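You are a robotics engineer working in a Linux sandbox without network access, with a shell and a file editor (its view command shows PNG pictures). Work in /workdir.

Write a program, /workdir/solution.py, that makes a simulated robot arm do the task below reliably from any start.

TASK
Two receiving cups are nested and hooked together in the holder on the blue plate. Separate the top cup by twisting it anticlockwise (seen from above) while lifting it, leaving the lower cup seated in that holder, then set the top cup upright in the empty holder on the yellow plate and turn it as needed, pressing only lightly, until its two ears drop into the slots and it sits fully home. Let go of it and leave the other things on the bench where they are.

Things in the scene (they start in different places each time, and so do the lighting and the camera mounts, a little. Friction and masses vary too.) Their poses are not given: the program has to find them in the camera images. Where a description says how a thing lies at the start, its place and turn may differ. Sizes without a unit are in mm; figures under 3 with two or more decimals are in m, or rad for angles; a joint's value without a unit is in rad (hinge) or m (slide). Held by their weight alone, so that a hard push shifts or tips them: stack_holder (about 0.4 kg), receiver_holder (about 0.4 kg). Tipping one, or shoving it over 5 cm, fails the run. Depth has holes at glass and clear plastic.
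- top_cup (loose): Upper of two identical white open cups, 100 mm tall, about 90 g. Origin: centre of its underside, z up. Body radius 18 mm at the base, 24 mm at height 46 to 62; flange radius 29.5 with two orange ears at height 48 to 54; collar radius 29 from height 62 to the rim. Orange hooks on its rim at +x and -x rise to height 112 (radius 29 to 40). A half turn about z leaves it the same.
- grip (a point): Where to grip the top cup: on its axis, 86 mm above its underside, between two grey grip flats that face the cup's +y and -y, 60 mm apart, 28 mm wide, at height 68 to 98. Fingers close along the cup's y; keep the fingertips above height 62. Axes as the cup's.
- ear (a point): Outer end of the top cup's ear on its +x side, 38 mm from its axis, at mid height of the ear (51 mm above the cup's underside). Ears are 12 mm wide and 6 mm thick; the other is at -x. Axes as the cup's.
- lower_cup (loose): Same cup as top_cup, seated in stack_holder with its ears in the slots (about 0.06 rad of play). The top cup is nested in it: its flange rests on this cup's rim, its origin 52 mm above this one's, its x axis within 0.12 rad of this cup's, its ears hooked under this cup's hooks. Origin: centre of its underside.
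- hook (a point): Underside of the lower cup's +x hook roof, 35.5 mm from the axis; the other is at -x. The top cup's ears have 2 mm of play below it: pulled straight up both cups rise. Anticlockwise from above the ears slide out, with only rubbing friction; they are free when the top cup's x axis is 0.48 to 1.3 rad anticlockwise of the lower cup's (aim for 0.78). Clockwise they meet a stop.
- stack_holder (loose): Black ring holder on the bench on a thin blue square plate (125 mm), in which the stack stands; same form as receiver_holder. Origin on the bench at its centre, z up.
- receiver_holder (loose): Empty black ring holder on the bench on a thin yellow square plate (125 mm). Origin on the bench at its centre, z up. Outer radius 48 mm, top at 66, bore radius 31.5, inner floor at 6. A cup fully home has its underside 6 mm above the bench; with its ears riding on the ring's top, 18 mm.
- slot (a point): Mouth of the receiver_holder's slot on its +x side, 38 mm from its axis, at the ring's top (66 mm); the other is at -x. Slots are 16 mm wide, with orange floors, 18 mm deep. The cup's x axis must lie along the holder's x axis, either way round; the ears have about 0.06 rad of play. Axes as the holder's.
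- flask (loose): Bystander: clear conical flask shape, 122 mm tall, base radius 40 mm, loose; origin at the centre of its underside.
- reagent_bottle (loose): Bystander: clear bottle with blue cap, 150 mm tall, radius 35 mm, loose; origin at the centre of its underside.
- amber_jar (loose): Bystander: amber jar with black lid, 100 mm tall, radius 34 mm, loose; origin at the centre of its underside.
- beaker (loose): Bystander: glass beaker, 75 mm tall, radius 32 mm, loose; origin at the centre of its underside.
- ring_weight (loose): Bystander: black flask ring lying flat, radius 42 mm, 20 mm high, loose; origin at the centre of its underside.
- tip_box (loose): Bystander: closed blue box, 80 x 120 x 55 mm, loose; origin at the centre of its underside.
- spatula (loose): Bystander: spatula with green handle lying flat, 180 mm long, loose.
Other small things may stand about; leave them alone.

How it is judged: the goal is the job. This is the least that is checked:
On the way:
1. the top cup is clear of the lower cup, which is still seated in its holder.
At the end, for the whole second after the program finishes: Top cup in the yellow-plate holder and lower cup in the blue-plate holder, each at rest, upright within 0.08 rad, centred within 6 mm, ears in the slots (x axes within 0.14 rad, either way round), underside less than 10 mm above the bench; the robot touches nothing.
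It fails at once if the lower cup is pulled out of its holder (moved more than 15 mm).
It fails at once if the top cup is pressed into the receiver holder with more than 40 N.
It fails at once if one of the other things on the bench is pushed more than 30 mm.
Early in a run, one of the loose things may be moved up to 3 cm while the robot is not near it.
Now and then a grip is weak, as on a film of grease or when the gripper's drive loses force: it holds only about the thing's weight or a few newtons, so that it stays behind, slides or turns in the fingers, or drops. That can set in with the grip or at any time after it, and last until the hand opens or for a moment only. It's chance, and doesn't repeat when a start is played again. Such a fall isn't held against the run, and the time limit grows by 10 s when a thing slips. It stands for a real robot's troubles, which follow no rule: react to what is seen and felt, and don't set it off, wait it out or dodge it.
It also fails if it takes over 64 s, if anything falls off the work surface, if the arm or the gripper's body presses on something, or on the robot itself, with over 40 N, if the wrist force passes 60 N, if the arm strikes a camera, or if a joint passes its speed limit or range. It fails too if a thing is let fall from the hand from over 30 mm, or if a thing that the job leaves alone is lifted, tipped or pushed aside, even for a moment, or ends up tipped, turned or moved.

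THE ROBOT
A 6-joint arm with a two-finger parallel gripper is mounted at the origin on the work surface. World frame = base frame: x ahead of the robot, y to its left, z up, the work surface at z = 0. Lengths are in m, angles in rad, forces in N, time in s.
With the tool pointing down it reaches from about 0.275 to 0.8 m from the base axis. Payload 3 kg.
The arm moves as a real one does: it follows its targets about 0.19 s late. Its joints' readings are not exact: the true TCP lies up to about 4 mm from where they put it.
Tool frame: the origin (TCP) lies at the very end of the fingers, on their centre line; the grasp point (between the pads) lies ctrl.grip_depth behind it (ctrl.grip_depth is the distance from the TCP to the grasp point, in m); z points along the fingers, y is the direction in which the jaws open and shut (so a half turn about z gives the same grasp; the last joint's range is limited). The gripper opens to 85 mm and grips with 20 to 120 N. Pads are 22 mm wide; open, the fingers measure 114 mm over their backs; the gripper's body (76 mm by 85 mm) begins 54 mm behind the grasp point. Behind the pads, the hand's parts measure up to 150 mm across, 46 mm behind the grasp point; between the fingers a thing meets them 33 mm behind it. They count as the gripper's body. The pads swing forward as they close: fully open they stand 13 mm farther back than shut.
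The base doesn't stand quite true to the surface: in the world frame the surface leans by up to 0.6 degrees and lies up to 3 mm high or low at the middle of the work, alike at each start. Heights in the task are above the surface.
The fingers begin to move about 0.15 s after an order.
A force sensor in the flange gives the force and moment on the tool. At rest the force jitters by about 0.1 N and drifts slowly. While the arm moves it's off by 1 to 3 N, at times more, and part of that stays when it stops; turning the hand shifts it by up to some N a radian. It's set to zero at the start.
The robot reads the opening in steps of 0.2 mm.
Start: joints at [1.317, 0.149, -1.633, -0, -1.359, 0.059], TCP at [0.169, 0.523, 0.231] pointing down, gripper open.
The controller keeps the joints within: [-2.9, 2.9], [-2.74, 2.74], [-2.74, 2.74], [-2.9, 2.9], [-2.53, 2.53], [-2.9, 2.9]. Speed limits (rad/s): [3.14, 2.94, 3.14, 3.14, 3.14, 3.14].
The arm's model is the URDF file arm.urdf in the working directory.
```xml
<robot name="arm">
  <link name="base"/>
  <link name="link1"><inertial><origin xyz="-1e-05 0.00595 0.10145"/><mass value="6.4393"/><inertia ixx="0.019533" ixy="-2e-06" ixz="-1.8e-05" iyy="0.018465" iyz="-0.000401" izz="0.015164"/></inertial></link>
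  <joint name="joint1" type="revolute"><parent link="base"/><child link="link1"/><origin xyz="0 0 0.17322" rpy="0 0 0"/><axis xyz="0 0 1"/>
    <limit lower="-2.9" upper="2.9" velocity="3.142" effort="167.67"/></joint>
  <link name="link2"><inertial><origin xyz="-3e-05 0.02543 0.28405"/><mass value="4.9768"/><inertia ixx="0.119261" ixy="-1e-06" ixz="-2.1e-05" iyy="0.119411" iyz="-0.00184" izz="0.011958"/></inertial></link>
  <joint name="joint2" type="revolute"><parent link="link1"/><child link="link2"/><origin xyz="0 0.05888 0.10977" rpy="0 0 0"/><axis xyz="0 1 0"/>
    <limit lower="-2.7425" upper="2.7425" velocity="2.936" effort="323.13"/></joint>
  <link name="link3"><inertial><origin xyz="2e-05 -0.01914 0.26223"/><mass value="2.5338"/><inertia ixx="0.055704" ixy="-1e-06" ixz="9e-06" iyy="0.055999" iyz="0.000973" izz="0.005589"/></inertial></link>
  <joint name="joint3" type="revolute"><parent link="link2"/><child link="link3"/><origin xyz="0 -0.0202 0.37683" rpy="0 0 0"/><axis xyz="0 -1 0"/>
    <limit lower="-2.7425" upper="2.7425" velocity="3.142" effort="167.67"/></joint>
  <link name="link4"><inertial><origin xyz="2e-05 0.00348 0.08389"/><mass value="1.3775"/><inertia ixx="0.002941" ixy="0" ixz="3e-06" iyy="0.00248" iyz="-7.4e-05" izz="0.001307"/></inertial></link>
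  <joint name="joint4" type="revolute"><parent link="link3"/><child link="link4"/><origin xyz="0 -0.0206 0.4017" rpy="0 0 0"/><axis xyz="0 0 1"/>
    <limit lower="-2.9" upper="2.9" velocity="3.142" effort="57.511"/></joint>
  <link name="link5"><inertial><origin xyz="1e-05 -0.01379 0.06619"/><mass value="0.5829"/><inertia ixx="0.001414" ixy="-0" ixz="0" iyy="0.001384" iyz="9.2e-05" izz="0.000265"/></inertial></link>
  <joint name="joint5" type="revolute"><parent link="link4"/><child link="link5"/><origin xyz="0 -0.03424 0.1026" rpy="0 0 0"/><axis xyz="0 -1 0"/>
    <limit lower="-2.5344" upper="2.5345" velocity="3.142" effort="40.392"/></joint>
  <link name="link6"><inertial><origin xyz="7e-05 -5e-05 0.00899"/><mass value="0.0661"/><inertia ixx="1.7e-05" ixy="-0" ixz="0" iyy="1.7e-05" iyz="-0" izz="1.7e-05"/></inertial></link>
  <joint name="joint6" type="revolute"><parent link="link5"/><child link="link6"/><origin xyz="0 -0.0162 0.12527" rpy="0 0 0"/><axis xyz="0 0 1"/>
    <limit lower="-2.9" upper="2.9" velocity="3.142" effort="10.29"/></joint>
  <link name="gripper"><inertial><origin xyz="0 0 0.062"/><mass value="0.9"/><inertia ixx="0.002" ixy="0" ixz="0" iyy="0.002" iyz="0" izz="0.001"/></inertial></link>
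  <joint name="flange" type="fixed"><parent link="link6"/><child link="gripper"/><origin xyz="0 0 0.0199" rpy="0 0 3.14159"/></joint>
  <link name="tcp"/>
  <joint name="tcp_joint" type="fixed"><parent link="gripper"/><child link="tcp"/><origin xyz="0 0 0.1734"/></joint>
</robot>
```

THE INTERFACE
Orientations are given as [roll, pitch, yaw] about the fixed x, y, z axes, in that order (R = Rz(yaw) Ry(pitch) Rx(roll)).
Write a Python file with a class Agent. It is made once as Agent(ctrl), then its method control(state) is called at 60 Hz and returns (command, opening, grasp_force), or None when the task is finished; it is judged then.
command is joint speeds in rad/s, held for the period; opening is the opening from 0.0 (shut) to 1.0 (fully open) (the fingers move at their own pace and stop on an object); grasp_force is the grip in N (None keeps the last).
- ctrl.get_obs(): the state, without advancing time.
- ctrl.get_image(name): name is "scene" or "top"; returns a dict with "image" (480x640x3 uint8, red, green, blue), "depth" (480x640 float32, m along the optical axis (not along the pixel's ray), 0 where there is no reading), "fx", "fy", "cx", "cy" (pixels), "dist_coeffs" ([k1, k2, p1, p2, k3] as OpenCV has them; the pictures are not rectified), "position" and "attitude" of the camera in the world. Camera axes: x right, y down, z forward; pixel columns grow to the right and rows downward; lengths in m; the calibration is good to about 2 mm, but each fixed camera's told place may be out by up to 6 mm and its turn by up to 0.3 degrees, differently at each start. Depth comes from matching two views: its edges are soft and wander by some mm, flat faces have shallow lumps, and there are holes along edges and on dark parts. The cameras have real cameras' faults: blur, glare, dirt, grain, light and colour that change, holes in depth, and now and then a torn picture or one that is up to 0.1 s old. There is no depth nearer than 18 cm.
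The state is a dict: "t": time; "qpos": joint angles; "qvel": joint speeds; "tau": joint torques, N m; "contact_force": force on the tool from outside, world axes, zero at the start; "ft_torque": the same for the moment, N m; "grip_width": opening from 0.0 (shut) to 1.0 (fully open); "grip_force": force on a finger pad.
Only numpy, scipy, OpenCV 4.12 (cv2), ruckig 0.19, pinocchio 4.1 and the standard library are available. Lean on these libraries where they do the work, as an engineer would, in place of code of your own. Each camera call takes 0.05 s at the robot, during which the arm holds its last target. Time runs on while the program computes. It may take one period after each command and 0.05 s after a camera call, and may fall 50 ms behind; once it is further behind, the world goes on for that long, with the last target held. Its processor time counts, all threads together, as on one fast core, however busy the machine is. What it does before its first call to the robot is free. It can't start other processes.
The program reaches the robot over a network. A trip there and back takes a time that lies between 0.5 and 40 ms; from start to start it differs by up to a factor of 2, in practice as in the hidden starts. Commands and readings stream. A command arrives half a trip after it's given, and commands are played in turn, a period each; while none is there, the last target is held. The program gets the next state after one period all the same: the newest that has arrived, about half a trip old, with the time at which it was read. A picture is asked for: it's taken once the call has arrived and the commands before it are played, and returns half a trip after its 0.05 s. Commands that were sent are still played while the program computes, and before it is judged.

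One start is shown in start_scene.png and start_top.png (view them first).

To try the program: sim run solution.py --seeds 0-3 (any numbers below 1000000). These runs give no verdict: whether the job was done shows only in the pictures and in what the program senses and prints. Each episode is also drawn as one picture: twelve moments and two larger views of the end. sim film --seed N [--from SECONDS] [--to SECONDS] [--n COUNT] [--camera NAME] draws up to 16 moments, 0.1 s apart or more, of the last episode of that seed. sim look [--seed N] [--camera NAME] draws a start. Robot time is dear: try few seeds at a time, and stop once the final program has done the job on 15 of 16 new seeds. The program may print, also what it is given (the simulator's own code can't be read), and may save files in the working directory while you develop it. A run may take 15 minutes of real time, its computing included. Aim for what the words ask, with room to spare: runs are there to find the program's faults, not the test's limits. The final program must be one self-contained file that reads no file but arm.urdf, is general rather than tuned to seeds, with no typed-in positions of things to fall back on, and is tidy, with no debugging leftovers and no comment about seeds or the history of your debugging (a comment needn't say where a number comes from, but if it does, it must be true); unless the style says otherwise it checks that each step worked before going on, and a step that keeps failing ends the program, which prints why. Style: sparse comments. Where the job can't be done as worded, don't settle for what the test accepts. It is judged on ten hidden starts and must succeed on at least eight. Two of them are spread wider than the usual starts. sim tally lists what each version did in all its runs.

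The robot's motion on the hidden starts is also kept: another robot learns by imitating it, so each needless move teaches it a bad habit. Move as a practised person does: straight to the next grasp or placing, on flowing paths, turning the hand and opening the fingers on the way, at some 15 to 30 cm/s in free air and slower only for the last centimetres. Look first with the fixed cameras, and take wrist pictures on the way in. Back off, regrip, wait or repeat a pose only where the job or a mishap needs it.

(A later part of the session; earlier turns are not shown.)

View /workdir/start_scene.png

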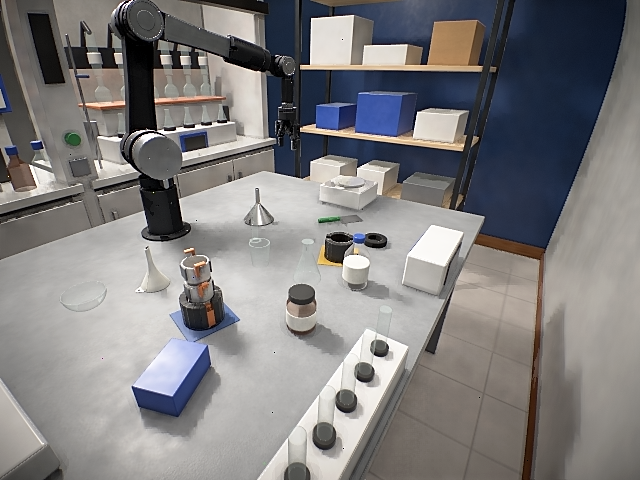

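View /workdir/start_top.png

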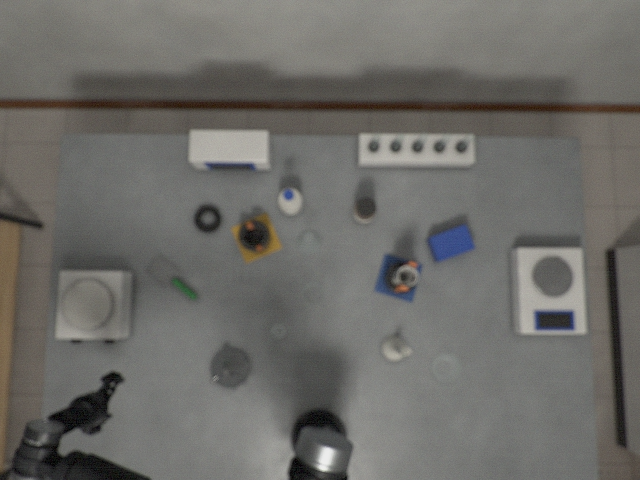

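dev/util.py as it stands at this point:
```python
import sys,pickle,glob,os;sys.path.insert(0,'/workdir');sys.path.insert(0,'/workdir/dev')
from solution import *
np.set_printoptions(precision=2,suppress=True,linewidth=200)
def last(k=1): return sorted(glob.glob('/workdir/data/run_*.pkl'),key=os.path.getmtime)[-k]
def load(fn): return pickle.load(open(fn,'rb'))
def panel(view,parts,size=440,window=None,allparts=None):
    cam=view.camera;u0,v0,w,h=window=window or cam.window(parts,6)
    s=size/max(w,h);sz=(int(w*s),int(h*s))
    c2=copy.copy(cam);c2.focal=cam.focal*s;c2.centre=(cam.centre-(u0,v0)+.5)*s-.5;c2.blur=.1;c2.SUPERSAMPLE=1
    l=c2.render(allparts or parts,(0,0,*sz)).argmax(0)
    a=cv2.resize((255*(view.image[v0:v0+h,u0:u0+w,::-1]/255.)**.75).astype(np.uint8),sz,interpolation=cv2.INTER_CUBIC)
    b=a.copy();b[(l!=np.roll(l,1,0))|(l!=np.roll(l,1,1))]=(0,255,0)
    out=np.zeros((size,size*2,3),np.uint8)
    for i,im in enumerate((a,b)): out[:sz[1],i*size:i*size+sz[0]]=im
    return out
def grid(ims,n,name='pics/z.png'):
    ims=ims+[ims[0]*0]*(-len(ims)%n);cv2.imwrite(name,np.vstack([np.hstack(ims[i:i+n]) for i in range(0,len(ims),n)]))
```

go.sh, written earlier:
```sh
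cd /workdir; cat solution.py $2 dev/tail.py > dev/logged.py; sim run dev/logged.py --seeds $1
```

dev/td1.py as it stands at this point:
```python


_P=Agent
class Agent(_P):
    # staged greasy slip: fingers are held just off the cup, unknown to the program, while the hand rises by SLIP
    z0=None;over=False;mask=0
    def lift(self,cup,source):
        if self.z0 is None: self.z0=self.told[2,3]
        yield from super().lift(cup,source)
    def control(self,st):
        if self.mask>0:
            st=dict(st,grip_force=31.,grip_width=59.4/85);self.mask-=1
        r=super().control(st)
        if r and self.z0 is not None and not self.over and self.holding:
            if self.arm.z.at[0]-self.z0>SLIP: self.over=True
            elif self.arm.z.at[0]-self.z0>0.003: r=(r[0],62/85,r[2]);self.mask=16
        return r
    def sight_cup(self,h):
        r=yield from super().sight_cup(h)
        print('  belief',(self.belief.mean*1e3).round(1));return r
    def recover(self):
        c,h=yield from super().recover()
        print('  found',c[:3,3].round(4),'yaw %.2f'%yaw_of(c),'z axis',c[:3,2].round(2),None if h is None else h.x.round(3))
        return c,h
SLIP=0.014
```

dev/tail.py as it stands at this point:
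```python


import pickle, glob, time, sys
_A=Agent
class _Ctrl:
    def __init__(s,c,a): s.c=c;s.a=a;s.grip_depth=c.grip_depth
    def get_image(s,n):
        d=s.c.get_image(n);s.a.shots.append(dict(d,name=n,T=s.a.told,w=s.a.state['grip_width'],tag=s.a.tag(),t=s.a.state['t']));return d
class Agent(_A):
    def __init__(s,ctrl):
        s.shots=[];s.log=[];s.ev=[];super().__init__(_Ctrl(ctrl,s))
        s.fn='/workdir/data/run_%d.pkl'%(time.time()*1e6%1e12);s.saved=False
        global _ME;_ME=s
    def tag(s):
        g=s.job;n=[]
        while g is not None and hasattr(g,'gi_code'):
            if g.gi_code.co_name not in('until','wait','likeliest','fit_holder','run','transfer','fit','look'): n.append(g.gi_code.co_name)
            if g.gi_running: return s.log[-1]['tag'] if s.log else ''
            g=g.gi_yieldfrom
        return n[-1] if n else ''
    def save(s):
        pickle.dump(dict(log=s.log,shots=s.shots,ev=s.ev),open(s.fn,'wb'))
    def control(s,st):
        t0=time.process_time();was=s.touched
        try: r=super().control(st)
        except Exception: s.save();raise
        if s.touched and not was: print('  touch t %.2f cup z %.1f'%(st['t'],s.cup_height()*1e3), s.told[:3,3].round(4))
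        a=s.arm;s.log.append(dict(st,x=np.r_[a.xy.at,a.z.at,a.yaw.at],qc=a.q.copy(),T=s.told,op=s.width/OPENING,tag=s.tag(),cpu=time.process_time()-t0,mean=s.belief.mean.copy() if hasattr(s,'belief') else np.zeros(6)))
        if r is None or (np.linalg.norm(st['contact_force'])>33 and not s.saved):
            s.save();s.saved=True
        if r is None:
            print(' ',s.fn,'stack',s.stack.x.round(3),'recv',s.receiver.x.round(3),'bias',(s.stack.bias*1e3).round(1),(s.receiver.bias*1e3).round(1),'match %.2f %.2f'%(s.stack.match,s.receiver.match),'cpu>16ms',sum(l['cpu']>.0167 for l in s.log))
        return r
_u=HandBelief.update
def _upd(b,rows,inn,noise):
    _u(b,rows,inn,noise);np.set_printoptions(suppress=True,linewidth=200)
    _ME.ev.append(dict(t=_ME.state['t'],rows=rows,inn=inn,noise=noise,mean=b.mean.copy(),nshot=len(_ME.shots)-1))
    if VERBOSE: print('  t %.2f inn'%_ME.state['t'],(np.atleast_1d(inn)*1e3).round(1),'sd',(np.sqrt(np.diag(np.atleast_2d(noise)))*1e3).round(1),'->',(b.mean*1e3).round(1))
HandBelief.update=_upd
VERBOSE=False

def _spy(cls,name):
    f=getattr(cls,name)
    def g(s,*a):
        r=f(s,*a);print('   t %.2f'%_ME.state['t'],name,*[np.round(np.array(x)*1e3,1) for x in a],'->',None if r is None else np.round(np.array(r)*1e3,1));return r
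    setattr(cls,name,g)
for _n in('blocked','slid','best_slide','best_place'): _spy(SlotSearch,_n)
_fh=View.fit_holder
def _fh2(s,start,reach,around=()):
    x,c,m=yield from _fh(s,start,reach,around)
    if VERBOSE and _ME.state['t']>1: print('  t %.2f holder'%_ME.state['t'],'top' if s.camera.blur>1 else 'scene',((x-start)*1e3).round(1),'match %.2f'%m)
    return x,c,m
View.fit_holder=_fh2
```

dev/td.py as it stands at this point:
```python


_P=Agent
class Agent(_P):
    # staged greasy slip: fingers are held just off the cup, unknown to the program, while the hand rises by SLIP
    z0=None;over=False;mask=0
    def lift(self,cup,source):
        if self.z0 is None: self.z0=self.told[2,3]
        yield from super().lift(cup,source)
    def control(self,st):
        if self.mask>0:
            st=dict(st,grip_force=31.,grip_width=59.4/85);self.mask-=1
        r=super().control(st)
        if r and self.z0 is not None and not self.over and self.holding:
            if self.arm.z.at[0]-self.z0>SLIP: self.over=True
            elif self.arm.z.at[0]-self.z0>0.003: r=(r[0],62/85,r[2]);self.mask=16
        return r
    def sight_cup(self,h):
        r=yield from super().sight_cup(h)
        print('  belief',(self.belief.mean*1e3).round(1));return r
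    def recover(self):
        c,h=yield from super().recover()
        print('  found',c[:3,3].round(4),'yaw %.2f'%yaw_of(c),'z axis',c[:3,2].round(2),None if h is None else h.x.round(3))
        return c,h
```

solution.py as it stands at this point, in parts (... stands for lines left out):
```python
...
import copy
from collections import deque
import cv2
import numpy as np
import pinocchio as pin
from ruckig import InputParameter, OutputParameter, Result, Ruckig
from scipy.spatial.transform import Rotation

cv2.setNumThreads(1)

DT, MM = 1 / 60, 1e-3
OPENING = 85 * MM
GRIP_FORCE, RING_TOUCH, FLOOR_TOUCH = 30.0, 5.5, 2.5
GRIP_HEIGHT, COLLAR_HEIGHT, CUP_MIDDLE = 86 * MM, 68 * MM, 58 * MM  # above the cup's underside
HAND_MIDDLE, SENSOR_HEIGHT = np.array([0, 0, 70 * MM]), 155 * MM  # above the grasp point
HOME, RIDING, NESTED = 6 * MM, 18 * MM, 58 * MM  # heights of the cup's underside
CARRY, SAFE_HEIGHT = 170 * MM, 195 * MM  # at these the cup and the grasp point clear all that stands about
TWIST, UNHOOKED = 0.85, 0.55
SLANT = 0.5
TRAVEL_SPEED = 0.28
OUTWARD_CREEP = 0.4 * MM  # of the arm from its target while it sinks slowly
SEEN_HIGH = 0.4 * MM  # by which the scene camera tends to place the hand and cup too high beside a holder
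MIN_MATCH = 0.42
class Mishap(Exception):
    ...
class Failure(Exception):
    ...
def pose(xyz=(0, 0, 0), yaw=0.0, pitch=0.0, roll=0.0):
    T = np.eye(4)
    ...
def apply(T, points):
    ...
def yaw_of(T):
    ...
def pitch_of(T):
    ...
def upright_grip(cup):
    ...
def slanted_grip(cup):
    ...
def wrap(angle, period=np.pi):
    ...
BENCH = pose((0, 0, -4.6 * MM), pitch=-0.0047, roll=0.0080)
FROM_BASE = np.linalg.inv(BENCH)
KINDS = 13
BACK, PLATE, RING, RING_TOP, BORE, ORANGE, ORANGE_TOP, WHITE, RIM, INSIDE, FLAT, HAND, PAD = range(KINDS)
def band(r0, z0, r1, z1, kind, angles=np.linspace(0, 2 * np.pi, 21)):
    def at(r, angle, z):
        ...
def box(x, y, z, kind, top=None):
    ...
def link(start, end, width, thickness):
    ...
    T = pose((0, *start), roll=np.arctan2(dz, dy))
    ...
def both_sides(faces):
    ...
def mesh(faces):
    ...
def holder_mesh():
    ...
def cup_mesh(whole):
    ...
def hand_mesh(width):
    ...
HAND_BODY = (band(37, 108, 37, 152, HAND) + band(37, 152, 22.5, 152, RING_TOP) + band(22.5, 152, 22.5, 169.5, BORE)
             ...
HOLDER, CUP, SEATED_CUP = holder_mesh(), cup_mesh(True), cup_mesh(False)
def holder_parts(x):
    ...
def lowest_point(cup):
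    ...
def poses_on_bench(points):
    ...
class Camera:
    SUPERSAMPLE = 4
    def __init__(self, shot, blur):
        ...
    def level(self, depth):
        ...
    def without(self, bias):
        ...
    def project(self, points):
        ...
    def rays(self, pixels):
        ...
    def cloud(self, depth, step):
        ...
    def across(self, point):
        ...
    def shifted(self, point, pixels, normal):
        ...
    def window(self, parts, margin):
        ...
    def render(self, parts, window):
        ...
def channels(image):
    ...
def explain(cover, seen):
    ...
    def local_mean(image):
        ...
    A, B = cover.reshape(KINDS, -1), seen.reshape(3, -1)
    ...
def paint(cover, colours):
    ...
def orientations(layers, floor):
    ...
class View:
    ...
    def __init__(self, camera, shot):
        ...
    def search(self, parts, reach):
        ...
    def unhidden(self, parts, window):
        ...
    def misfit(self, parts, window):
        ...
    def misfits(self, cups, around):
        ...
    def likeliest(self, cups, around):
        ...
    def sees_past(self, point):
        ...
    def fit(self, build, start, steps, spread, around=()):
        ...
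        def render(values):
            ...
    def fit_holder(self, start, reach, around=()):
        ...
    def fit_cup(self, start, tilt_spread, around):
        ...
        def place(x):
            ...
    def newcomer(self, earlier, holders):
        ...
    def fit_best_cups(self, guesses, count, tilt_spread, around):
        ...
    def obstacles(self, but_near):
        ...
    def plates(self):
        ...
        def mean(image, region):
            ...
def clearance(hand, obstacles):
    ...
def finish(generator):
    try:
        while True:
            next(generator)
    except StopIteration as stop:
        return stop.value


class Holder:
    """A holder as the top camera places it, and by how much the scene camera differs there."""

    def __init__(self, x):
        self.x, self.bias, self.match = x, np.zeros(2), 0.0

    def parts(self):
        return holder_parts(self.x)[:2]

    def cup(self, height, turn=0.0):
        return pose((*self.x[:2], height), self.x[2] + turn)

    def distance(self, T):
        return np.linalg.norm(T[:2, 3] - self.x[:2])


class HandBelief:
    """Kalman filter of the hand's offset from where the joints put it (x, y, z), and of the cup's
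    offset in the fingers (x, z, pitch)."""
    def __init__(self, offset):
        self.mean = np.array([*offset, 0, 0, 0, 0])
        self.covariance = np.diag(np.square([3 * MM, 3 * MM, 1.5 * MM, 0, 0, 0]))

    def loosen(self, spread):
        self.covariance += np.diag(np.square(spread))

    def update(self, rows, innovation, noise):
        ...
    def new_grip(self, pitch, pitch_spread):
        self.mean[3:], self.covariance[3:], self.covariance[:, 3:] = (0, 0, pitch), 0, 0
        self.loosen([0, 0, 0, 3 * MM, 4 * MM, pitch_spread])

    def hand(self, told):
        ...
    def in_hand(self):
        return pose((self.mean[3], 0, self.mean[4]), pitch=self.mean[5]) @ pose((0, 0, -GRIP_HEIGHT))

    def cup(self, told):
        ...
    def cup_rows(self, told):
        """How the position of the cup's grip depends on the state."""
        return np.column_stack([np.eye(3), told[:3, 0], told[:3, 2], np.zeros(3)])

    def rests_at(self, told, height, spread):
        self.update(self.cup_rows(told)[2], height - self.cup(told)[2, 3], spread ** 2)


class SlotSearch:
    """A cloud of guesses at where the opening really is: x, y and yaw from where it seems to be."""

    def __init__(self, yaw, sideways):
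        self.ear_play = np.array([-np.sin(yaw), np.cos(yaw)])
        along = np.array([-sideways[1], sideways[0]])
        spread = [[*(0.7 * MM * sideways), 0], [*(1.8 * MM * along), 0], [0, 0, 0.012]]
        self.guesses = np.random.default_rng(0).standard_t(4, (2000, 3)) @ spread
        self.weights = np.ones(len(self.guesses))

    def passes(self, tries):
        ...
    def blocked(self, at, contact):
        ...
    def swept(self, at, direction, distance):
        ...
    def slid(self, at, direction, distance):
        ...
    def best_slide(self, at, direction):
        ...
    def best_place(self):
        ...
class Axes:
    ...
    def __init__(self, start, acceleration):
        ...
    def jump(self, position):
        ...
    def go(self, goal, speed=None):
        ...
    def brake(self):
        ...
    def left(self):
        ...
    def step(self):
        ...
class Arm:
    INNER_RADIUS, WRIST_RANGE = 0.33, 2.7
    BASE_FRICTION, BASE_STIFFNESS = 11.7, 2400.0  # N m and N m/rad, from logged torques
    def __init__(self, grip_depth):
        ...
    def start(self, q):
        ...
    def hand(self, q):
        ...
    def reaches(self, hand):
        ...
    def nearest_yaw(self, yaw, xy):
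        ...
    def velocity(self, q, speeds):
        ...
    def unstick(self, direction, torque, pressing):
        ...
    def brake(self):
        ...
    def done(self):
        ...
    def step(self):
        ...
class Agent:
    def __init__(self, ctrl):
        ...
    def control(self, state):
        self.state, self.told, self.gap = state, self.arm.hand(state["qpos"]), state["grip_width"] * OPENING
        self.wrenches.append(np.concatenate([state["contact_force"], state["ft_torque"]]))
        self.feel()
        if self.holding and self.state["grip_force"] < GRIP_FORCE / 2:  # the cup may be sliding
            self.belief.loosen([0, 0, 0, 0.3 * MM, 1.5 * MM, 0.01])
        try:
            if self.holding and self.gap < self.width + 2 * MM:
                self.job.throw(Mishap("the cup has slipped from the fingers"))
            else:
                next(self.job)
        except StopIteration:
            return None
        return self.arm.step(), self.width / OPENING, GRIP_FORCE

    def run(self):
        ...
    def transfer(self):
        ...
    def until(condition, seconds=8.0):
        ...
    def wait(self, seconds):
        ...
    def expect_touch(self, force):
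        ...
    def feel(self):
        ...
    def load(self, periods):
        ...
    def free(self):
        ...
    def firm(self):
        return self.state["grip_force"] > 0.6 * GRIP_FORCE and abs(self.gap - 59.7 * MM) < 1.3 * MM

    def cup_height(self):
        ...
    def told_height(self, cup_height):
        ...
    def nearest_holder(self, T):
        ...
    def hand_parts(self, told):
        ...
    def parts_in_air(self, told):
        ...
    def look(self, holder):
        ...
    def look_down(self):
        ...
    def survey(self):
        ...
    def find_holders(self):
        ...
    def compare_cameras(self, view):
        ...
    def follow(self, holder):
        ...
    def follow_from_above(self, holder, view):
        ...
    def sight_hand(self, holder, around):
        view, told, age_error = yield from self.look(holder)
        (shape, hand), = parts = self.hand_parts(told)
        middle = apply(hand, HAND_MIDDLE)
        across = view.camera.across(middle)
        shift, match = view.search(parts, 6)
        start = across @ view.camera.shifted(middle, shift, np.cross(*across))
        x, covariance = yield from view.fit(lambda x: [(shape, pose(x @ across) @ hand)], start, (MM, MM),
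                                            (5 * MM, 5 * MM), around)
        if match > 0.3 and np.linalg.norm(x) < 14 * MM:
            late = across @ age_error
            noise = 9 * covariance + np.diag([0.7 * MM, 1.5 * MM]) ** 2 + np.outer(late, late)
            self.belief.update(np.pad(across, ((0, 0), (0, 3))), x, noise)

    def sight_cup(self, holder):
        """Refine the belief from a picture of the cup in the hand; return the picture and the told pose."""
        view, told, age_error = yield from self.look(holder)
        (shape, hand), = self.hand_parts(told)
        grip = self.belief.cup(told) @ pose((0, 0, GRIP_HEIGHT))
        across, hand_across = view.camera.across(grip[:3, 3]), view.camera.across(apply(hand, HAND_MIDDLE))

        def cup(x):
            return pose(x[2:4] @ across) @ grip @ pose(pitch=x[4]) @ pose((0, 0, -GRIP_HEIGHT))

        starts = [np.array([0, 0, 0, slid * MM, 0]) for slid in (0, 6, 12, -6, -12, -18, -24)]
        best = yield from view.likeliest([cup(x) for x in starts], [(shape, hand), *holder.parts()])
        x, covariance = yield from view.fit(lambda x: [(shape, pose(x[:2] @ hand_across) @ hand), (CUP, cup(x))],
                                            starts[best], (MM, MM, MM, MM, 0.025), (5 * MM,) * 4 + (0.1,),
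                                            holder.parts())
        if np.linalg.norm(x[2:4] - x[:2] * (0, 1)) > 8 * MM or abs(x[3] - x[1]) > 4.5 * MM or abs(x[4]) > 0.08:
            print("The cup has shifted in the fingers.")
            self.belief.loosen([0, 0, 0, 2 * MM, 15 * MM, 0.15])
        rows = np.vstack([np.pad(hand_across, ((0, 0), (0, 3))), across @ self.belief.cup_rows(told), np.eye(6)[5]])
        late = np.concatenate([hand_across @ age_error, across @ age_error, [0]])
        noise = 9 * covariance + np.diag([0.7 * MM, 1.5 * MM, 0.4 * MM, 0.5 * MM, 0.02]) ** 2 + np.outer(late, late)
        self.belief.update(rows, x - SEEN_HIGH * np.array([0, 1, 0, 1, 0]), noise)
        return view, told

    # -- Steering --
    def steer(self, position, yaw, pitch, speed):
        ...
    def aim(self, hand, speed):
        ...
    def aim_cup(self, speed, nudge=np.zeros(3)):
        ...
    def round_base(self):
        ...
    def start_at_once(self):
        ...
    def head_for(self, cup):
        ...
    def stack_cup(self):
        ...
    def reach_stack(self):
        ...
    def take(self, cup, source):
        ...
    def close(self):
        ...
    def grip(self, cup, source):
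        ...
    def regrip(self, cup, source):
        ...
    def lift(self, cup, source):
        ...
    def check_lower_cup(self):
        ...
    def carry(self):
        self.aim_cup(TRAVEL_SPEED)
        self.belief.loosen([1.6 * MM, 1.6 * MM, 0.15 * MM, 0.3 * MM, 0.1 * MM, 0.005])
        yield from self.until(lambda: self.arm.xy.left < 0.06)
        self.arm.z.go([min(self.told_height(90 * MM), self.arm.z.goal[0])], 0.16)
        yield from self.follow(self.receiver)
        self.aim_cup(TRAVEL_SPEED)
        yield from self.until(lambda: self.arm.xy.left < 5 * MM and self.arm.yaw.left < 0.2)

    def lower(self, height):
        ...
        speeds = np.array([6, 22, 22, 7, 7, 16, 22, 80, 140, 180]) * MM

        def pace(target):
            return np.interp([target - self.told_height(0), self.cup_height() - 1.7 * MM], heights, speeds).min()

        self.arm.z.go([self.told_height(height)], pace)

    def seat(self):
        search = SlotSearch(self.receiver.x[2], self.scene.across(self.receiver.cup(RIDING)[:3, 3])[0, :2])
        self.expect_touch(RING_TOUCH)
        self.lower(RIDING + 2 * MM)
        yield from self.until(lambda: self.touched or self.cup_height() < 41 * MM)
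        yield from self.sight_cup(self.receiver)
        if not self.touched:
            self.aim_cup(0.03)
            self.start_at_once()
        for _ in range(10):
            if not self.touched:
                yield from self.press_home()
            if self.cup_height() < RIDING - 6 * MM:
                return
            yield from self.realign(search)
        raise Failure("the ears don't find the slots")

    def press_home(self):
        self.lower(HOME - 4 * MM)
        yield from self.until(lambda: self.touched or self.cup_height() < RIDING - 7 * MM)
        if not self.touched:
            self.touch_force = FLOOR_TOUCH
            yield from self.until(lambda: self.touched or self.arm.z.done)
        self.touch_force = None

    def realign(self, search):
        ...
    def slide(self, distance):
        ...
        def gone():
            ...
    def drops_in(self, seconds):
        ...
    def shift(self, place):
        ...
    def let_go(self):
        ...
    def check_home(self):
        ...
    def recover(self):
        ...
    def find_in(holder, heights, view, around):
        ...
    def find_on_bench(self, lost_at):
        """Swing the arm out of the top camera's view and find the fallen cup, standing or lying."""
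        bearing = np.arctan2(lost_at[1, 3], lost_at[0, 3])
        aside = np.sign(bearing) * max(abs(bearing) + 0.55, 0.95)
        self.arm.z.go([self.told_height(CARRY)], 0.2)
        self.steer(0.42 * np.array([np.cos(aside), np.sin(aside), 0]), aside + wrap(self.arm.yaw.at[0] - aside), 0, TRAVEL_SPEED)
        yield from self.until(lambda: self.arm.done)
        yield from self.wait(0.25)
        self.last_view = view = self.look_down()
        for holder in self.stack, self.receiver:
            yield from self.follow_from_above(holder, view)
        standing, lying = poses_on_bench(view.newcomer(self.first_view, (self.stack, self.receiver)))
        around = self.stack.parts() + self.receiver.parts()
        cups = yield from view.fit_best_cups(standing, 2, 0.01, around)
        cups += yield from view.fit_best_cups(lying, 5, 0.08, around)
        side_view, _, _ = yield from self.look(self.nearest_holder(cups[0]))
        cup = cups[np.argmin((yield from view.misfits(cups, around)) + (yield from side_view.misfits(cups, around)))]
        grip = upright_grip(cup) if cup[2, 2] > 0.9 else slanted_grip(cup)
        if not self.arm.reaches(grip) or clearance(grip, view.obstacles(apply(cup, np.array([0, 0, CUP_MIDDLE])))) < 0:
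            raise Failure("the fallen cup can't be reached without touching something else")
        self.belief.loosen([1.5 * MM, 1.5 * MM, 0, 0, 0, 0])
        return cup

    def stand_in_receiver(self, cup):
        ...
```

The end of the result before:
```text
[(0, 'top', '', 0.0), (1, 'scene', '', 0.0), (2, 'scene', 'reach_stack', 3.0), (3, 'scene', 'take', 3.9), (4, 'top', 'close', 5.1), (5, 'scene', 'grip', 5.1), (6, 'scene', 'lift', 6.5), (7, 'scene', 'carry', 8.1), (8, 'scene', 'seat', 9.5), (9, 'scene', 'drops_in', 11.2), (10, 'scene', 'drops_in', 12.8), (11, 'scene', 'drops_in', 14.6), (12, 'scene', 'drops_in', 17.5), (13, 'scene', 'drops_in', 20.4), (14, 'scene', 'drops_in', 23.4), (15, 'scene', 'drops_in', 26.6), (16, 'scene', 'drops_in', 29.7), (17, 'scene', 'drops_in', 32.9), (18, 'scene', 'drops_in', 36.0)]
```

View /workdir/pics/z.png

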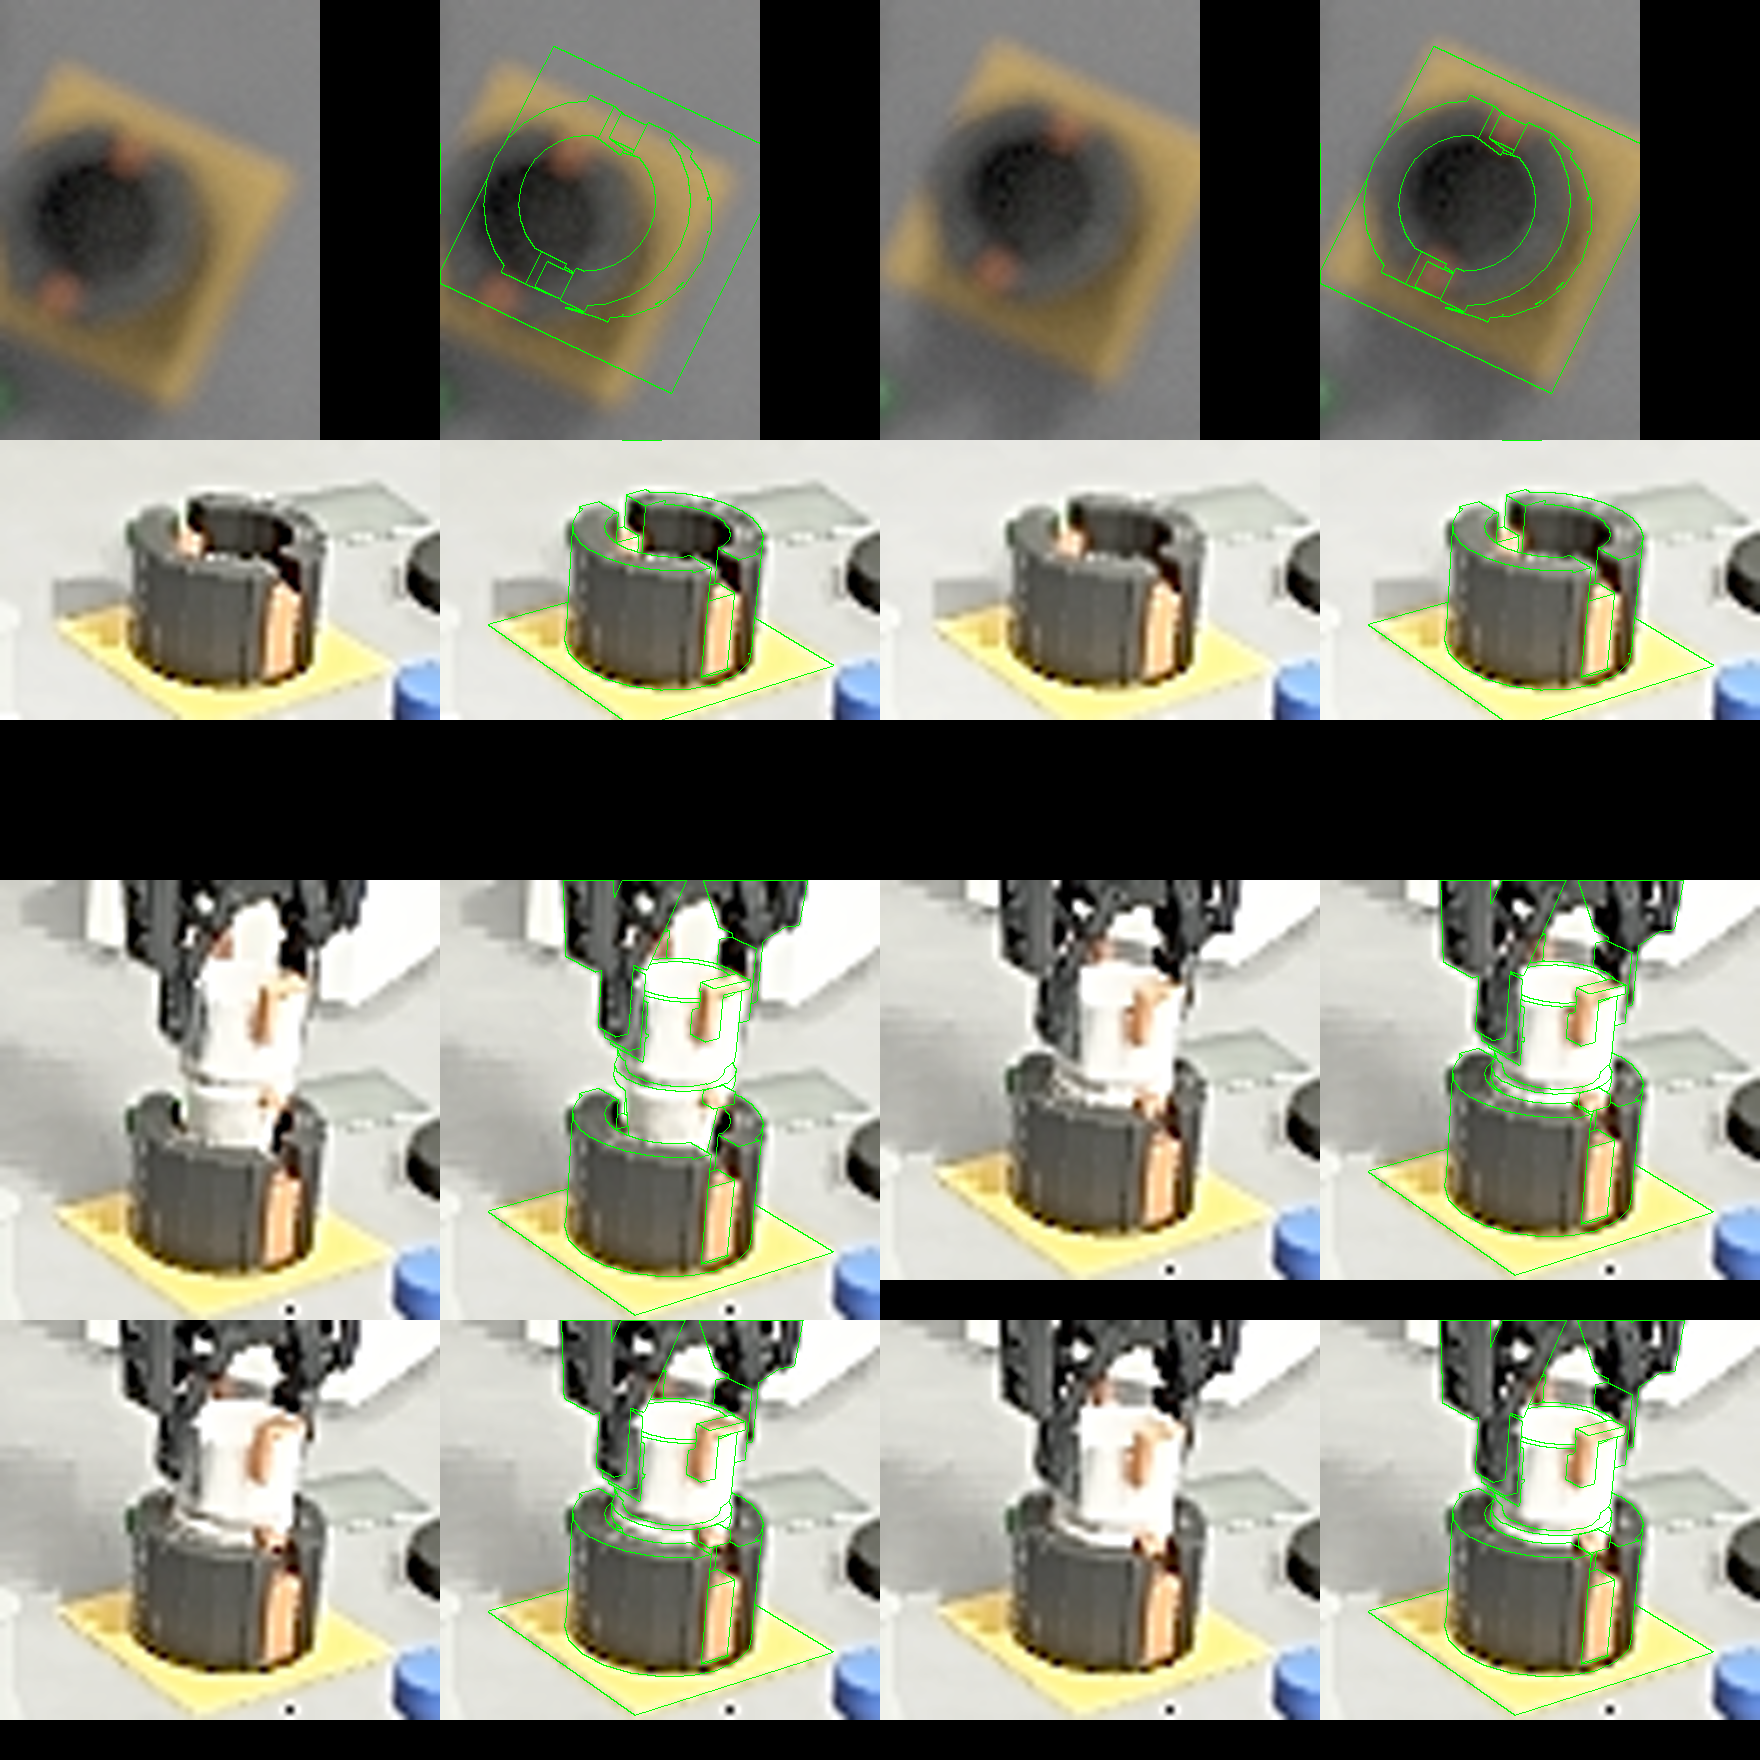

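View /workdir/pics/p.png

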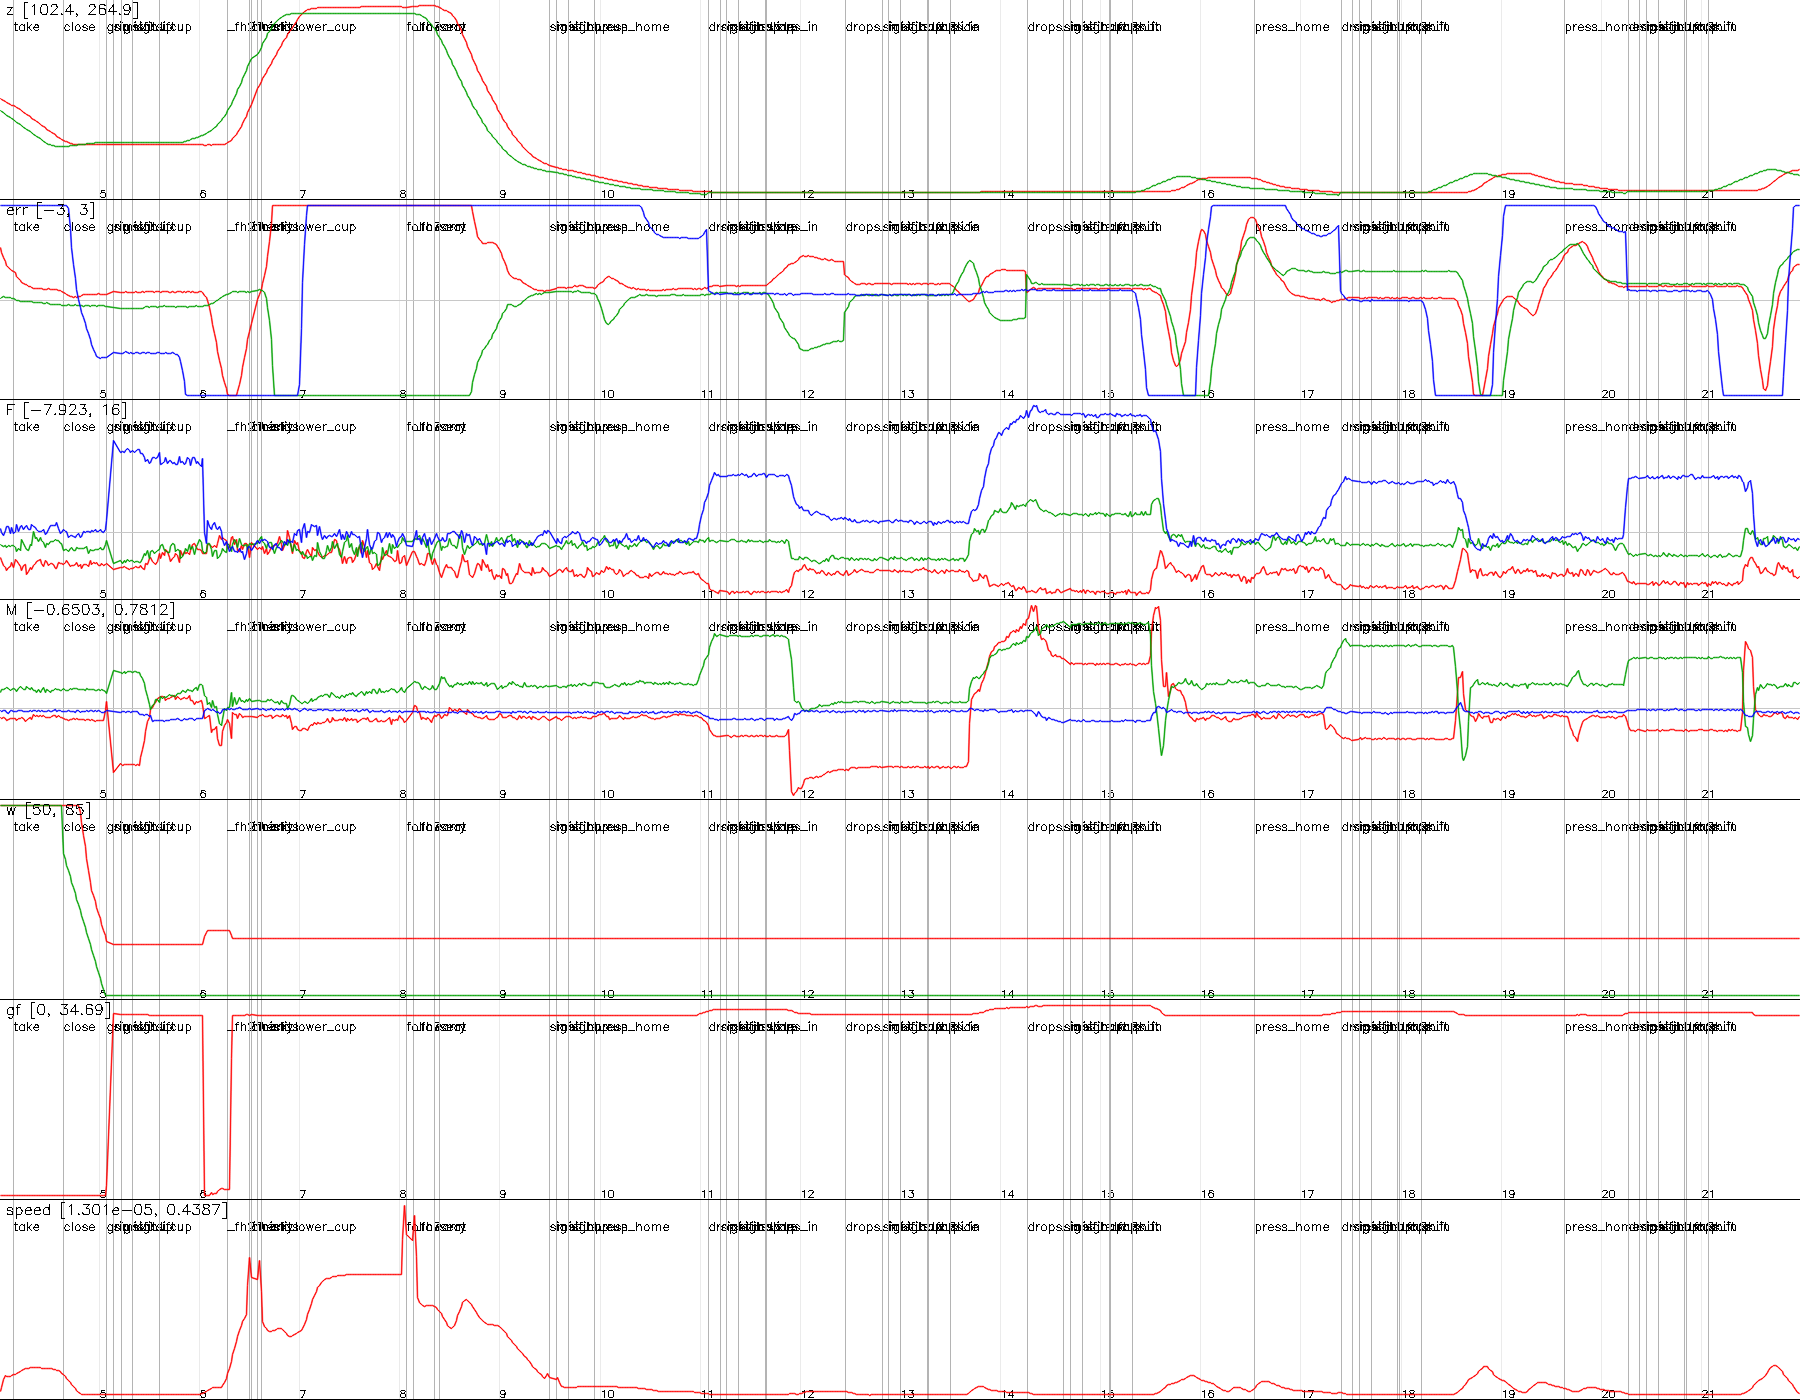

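```bash
cd /workdir && export OMP_NUM_THREADS=1 OPENBLAS_NUM_THREADS=1; cat > dev/o4.py <<'E'
import sys;sys.path.insert(0,'dev')
from util import *
for k in range(1,30):
    D=load(last(k));S=D['shots'];L=D['log']
    sc=Camera(S[1],.68);out=[]
    for s in S:
        if s['name']!='scene' or not 58.5<s['w']*85<61.5: continue
        l=min(L,key=lambda l:abs(l['t']-s['t']-.7));b=HandBelief([0,0]);b.mean=l['mean']
        cup=b.cup(s['T']);z=cup[2,3]
        if z>.062 or s['tag'] in('lift','carry'): continue
        v=View(sc,s);(shape,hand)=hand_mesh(s['w']*.085),b.hand(s['T'])
        stack=z>.05
        yaw=yaw_of(s['T'])
        hx,_,m=finish(v.fit_holder([*cup[:2,3],yaw,yaw][:4 if stack else 3],9,[(shape,hand)]+([] if stack else [(CUP,cup)])))
        bias=hx[:2]-cup[:2,3];v=View(sc.without(bias),s);hx[:2]-=bias
        grip=cup@pose((0,0,GRIP_HEIGHT));ac=v.camera.across(grip[:3,3])
        x,C=finish(v.fit(lambda x:[(shape,pose(x[:2]@ac)@hand),(CUP,pose(x[2:4]@ac)@grip@pose(pitch=x[4],yaw=x[5])@pose((0,0,-GRIP_HEIGHT)))],np.zeros(6),(MM,)*4+(.025,.04),(5*MM,)*4+(.1,.15),holder_parts(hx)[:2]))
        out.append('%s %+.0f(%.0f)'%('S' if stack else 'R',x[5]*1e3,3e3*C[5,5]**.5)+('' if stack else '[%+.0f]'%(wrap(hx[2]-yaw)*1e3)))
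        g=s['w']*85
    print(k,'gap %.1f'%g,*out[:6])
E
python3 dev/o4.py
```

```text
1 gap 60.5 S -2(27) R -64(27)[-5] R -90(31)[-7] R -83(31)[-17] R -84(29)[-18] R -86(33)[-28]
2 gap 59.2 S +15(33) S -27(76) R +23(16)[+2] R +42(18)[+3]
3 gap 59.4 S -10(42) R -20(18)[-7] R -3(13)[-0]
4 gap 59.4 S +56(29) R -22(65)[-157] R +6(32)[-1]
5 gap 59.6 S +48(32)
6 gap 59.6 S +52(28)
7 gap 59.4 S -18(34) R +12(14)[+0] R +10(18)[-39] R +10(19)[+16] R +3(19)[+1] R +2(15)[-3]
8 gap 59.2 S -3(25) S -6(24) R +8(26)[+2]
9 gap 59.2 S +36(21) R -2(24)[-20] R -9(24)[-21] R -7(23)[-24]
10 gap 59.4 S +27(27) R +13(17)[+3]
11 gap 59.4 S +10(16) R -1(41)[-2] R -6(45)[-1]
12 gap 59.2 S +37(25) R +11(25)[+11]
13 gap 59.4 S +16(16) R +12(32)[+5]
14 gap 59.0 S -36(46) R +35(17)[+2]
15 gap 59.6 S +13(32) R -19(32)[+15] R -10(36)[+10]
16 gap 59.2 S +34(16) R +2(32)[-10] R -10(32)[-10]
17 gap 59.2 S +34(16) R +3(34)[-8] R -12(34)[-10] R +3(34)[-6]
18 gap 59.4 S +30(42) R +24(13)[-3] R +23(15)[-2]
19 gap 59.4 S -12(20) R +8(53)[+6] R -31(59)[+9]
20 gap 59.4 S +29(40) R +27(14)[-2] R +24(15)[-4] R +18(16)[-4]
21 gap 59.2 S +33(16) R +11(34)[-8] R -12(34)[-11]
22 gap 59.4 S -14(20) R +5(55)[+11] R -16(60)[+12]
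23 gap 59.4 S +37(34) R +2(43)[+9] R -20(38)[+14] R -19(38)[+16]
24 gap 59.4 S +21(34) R -12(20)[-5]
25 gap 59.2 S +10(20) R +15(31)[+1]
26 gap 59.4 S -17(18) R +1(50)[+0] R -2(58)[+3]
27 gap 59.4 S +10(18) R +23(31)[-8]
28 gap 59.4 S -4(36) R -11(16)[+7]
29 gap 59.2 S +33(16) R +7(36)[-10] R +8(36)[-11]
```

```bash
cd /workdir && python3 - <<'E'
s=open('solution.py').read()
def rep(a,b):
    global s
    assert s.count(a)==1,(s.count(a),a)
    s=s.replace(a,b)
rep('''offset in the fingers (x, z, pitch)."""''','''offset in the fingers (x, z, pitch, yaw)."""''')
rep('''        self.mean = np.array([*offset, 0, 0, 0, 0])
        self.covariance = np.diag(np.square([3 * MM, 3 * MM, 1.5 * MM, 0, 0, 0]))

    def loosen(self, spread):
        self.covariance += np.diag(np.square(spread))
''','''        self.mean, self.covariance = np.pad(offset, (0, 5)), np.zeros((7, 7))
        self.loosen(hand=(3 * MM, 3 * MM, 1.5 * MM))

    def loosen(self, hand=(0, 0, 0), cup=(0, 0, 0, 0)):
        self.covariance += np.diag(np.square([*hand, *cup]))
''')
rep('''= (0, 0, pitch), 0, 0
        self.loosen([0, 0, 0, 3 * MM, 4 * MM, pitch_spread])''','''= (0, 0, pitch, 0), 0, 0
        self.loosen(cup=(3 * MM, 4 * MM, pitch_spread, 0.01))''')
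rep('''        return pose((self.mean[3], 0, self.mean[4]), pitch=self.mean[5]) @ pose((0, 0, -GRIP_HEIGHT))''',
'''        x, z, pitch, yaw = self.mean[3:]
        return pose((x, 0, z), pitch=pitch) @ pose((0, 0, -GRIP_HEIGHT), yaw)''')
rep("told[:3, 2], np.zeros(3)])","told[:3, 2], np.zeros((3, 2))])")
rep("self.belief.loosen([0, 0, 0, 0.3 * MM, 1.5 * MM, 0.01])","self.belief.loosen(cup=(0.3 * MM, 1.5 * MM, 0.01, 0.005))")
rep("self.belief.update(np.pad(across, ((0, 0), (0, 3))), x, noise)","self.belief.update(across @ np.eye(3, 7), x, noise)")
rep("self.belief.loosen([1.6 * MM, 1.6 * MM, 0.15 * MM, 0.3 * MM, 0.1 * MM, 0.005])","self.belief.loosen(hand=(1.6 * MM, 1.6 * MM, 0.15 * MM), cup=(0.3 * MM, 0.1 * MM, 0.005, 0))")
rep("self.belief.loosen([1.5 * MM, 1.5 * MM, 0, 0, 0, 0])","self.belief.loosen(hand=(1.5 * MM, 1.5 * MM, 0))")
old=s[s.index("        def cup(x):\n            return pose(x[2:4] @ across)"):s.index("        return view, told\n\n    # -- Steering")]
new='''        def parts(x):
            cup = pose(x[2:4] @ across) @ grip @ pose(pitch=x[4]) @ pose((0, 0, -GRIP_HEIGHT), x[5])
            return [(CUP, cup), (shape, pose(x[:2] @ hand_across) @ hand)]

        starts = [np.array([0, 0, 0, slid * MM, 0, 0]) for slid in (0, 6, 12, -6, -12, -18, -24)]
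        best = yield from view.likeliest([parts(x)[0][1] for x in starts], [(shape, hand), *holder.parts()])
        x, covariance = yield from view.fit(parts, starts[best], (MM, MM, MM, MM, 0.025, 0.04),
                                            (5 * MM,) * 4 + (0.1, 0.15), holder.parts())
        if np.linalg.norm(x[2:4] - x[:2] * (0, 1)) > 8 * MM or abs(x[3] - x[1]) > 4.5 * MM or abs(x[4]) > 0.08:
            print("The cup has shifted in the fingers.")
            self.belief.loosen(cup=(2 * MM, 15 * MM, 0.15, 0.02))
        askew = (self.gap - FLATS - 0.4 * MM) / (11 * MM)  # a turned cup wedges the pads apart by their edges
        if askew > 2 * abs(self.belief.mean[6]):
            self.belief.loosen(cup=(0, 0, 0, 1.5 * askew))
        rows = np.vstack([hand_across @ np.eye(3, 7), across @ self.belief.cup_rows(told), np.eye(7)[5:]])
        late = np.concatenate([hand_across @ age_error, across @ age_error, [0, 0]])
        floor = np.diag([0.7 * MM, 1.5 * MM, 0.4 * MM, 0.5 * MM, 0.02, 0.02]) ** 2
        x[[1, 3]] -= SEEN_HIGH
        self.belief.update(rows, x, 9 * covariance + floor + np.outer(late, late))
'''
s=s.replace(old,new)
rep("OPENING = 85 * MM\n","OPENING, FLATS = 85 * MM, 59.4 * MM  # gaps as the gripper reads them: wide open, and on the cup's flats\n")
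rep("abs(self.gap - 59.7 * MM) < 1.3 * MM","-MM < self.gap - FLATS < 1.6 * MM")
rep("def __init__(self, yaw, sideways):","def __init__(self, yaw, sideways, yaw_variance):")
rep("[0, 0, 0.012]]","[0, 0, np.sqrt(yaw_variance)]]")
old=s[s.index("    def seat(self):"):s.index("    def press_home(self):")]
new='''    def seat(self):
        self.expect_touch(RING_TOUCH)
        self.lower(RIDING + 2 * MM)
        yield from self.until(lambda: self.touched or self.cup_height() < 41 * MM)
        yield from self.sight_cup(self.receiver)
        if not self.touched:
            self.aim_cup(0.03)
            self.start_at_once()
        sideways = self.scene.across(self.receiver.cup(RIDING)[:3, 3])[0, :2]
        search = SlotSearch(self.receiver.x[2], sideways, self.belief.covariance[6, 6] + 0.009 ** 2)
        for attempt in range(7):
            if attempt:
                yield from self.realign(search)
            if not self.touched:
                yield from self.press_home()
            if self.cup_height() < RIDING - 6 * MM:
                return
        raise Mishap("the ears don't find the slots")

'''
s=s.replace(old,new)
open('solution.py','w').write(s)
E
sed -i 's/else np.zeros(6)/else np.zeros(7)/' dev/tail.py
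(cat dev/td.py; echo "SLIP=0.014") > dev/td1.py
(sed 's/self.z0>0.003/self.z0>0.012/' dev/td.py; echo "SLIP=0.030") > dev/td2.py
export OMP_NUM_THREADS=1 OPENBLAS_NUM_THREADS=1
bash dev/go.sh 27 dev/td1.py; bash dev/go.sh 28 dev/td2.py
```

```text
seed 27: ran (15.76 s, 0.08 s of it while the program computed)
  peaks (forces smoothed over 0.04 s; joint_speed as a share of its limit): {'wrist_N': 9.89, 'joint_speed': 0.4}
  printed:
      belief [-0.4  2.  -0.2  0.8 -1.2 -0.   0.3]
      belief [  0.4   1.2  -0.1   1.1  -1.3   0.7 -59.1]
      touch t 11.06 cup z 17.5 [0.5689 0.2794 0.1049]
      belief [  0.4   1.4  -0.2   1.4  -1.1   2.  -76.8]
       t 11.68 blocked [  0.4   0.2 -17.8] [ 11.9 -32.1] -> None
       t 11.68 best_slide [  0.4   0.2 -17.8] [-440.8  897.6] -> 3.6
       t 12.03 slid [  0.4   0.2 -17.8] [-440.8  897.6] 0.9 -> None
      touch t 13.41 cup z 6.5 [0.5682 0.281  0.0938]
    The top cup is home in the receiver.
      /workdir/data/run_221567095405.pkl stack [ 0.672 -0.103 -0.208 -0.133] recv [ 0.57   0.28  -0.418] bias [-1.1 -2.3] [-0.9 -1.5] match 0.65 1.01 cpu>16ms 1
seed 27 drawn, picture: /workdir/pics/film_60_27.png
1 run
seed 28: ran (19.64 s, 0.09 s of it while the program computed)
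  peaks (forces smoothed over 0.04 s; joint_speed as a share of its limit): {'wrist_N': 13.78, 'joint_speed': 0.4}
  printed:
      belief [-5.   0.3 -0.4 -0.4 -0.9  1.9 -0.3]
    At 5.3 s: the cup has slipped from the fingers.
      found [0.486  0.2438 0.0582] yaw 0.21 z axis [-0.01 -0.01  1.  ] [ 0.487  0.249 -0.561 -0.521]
      belief [-4.8 -0.3 -0.8 -0.8 -0.8 -9.7 -1.7]
      belief [-3.9  1.2 -0.8 -0.8 -0.8 -9.3  1. ]
      touch t 14.82 cup z 17.8 [ 0.5001 -0.1248  0.1054]
      belief [-4.   1.8 -0.8 -1.  -0.8 -9.8  1.8]
       t 15.44 blocked [-0.2  0.3  0.7] [14.8 21.2] -> None
       t 15.44 best_slide [-0.2  0.3  0.7] [242.1 970.3] -> -2.4
       t 15.88 slid [-0.2  0.3  0.7] [242.1 970.3] -1.3 -> None
      touch t 17.29 cup z 6.3 [ 0.4995 -0.1269  0.0939]
    The top cup is home in the receiver.
      /workdir/data/run_221602575940.pkl stack [ 0.487  0.249 -0.561 -0.521] recv [ 0.496 -0.124  0.639] bias [10. -6.] [ 7.4 -3.7] match 0.89 0.97 cpu>16ms 1
seed 28 drawn, picture: /workdir/pics/film_61_28.png
1 run
```

```bash
cd /workdir && (sed 's/self.z0>0.003/self.z0>0.011/' dev/td.py; echo "SLIP=0.019") > dev/td2.py
export OMP_NUM_THREADS=1 OPENBLAS_NUM_THREADS=1
bash dev/go.sh 29 dev/td2.py; awk 'length>120{print FILENAME": "FNR": "length}' solution.py; python3 -m pyflakes solution.py 2>&1 | head
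```

```text
seed 29: ran (13.62 s, 0.05 s of it while the program computed)
  peaks (forces smoothed over 0.04 s; joint_speed as a share of its limit): {'wrist_N': 12.15, 'joint_speed': 0.39}
  printed:
      belief [-2.1  0.5 -0.5 -1.2 -0.8  1.6 -2.4]
    The cup has shifted in the fingers.
      belief [ -2.    0.7  -0.5   0.7 -13.8 -18.8   9.2]
      touch t 9.38 cup z 15.5 [ 0.5694 -0.2315  0.1157]
      belief [ -2.3   1.   -0.4   1.2 -13.2 -24.   12.3]
      touch t 11.28 cup z 5.4 [ 0.5683 -0.231   0.1051]
    The top cup is home in the receiver.
      /workdir/data/run_221664385045.pkl stack [ 0.574  0.315 -0.28  -0.167] recv [ 0.566 -0.23  -0.16 ] bias [ 5.9 -3.7] [ 2.9 -3.2] match 0.52 0.85 cpu>16ms 1
seed 29 drawn, picture: /workdir/pics/film_62_29.png
1 run
solution.py: 383: 122
solution.py: 1113: 122
solution.py: 1185: 129
solution.py: 1232: 123
```

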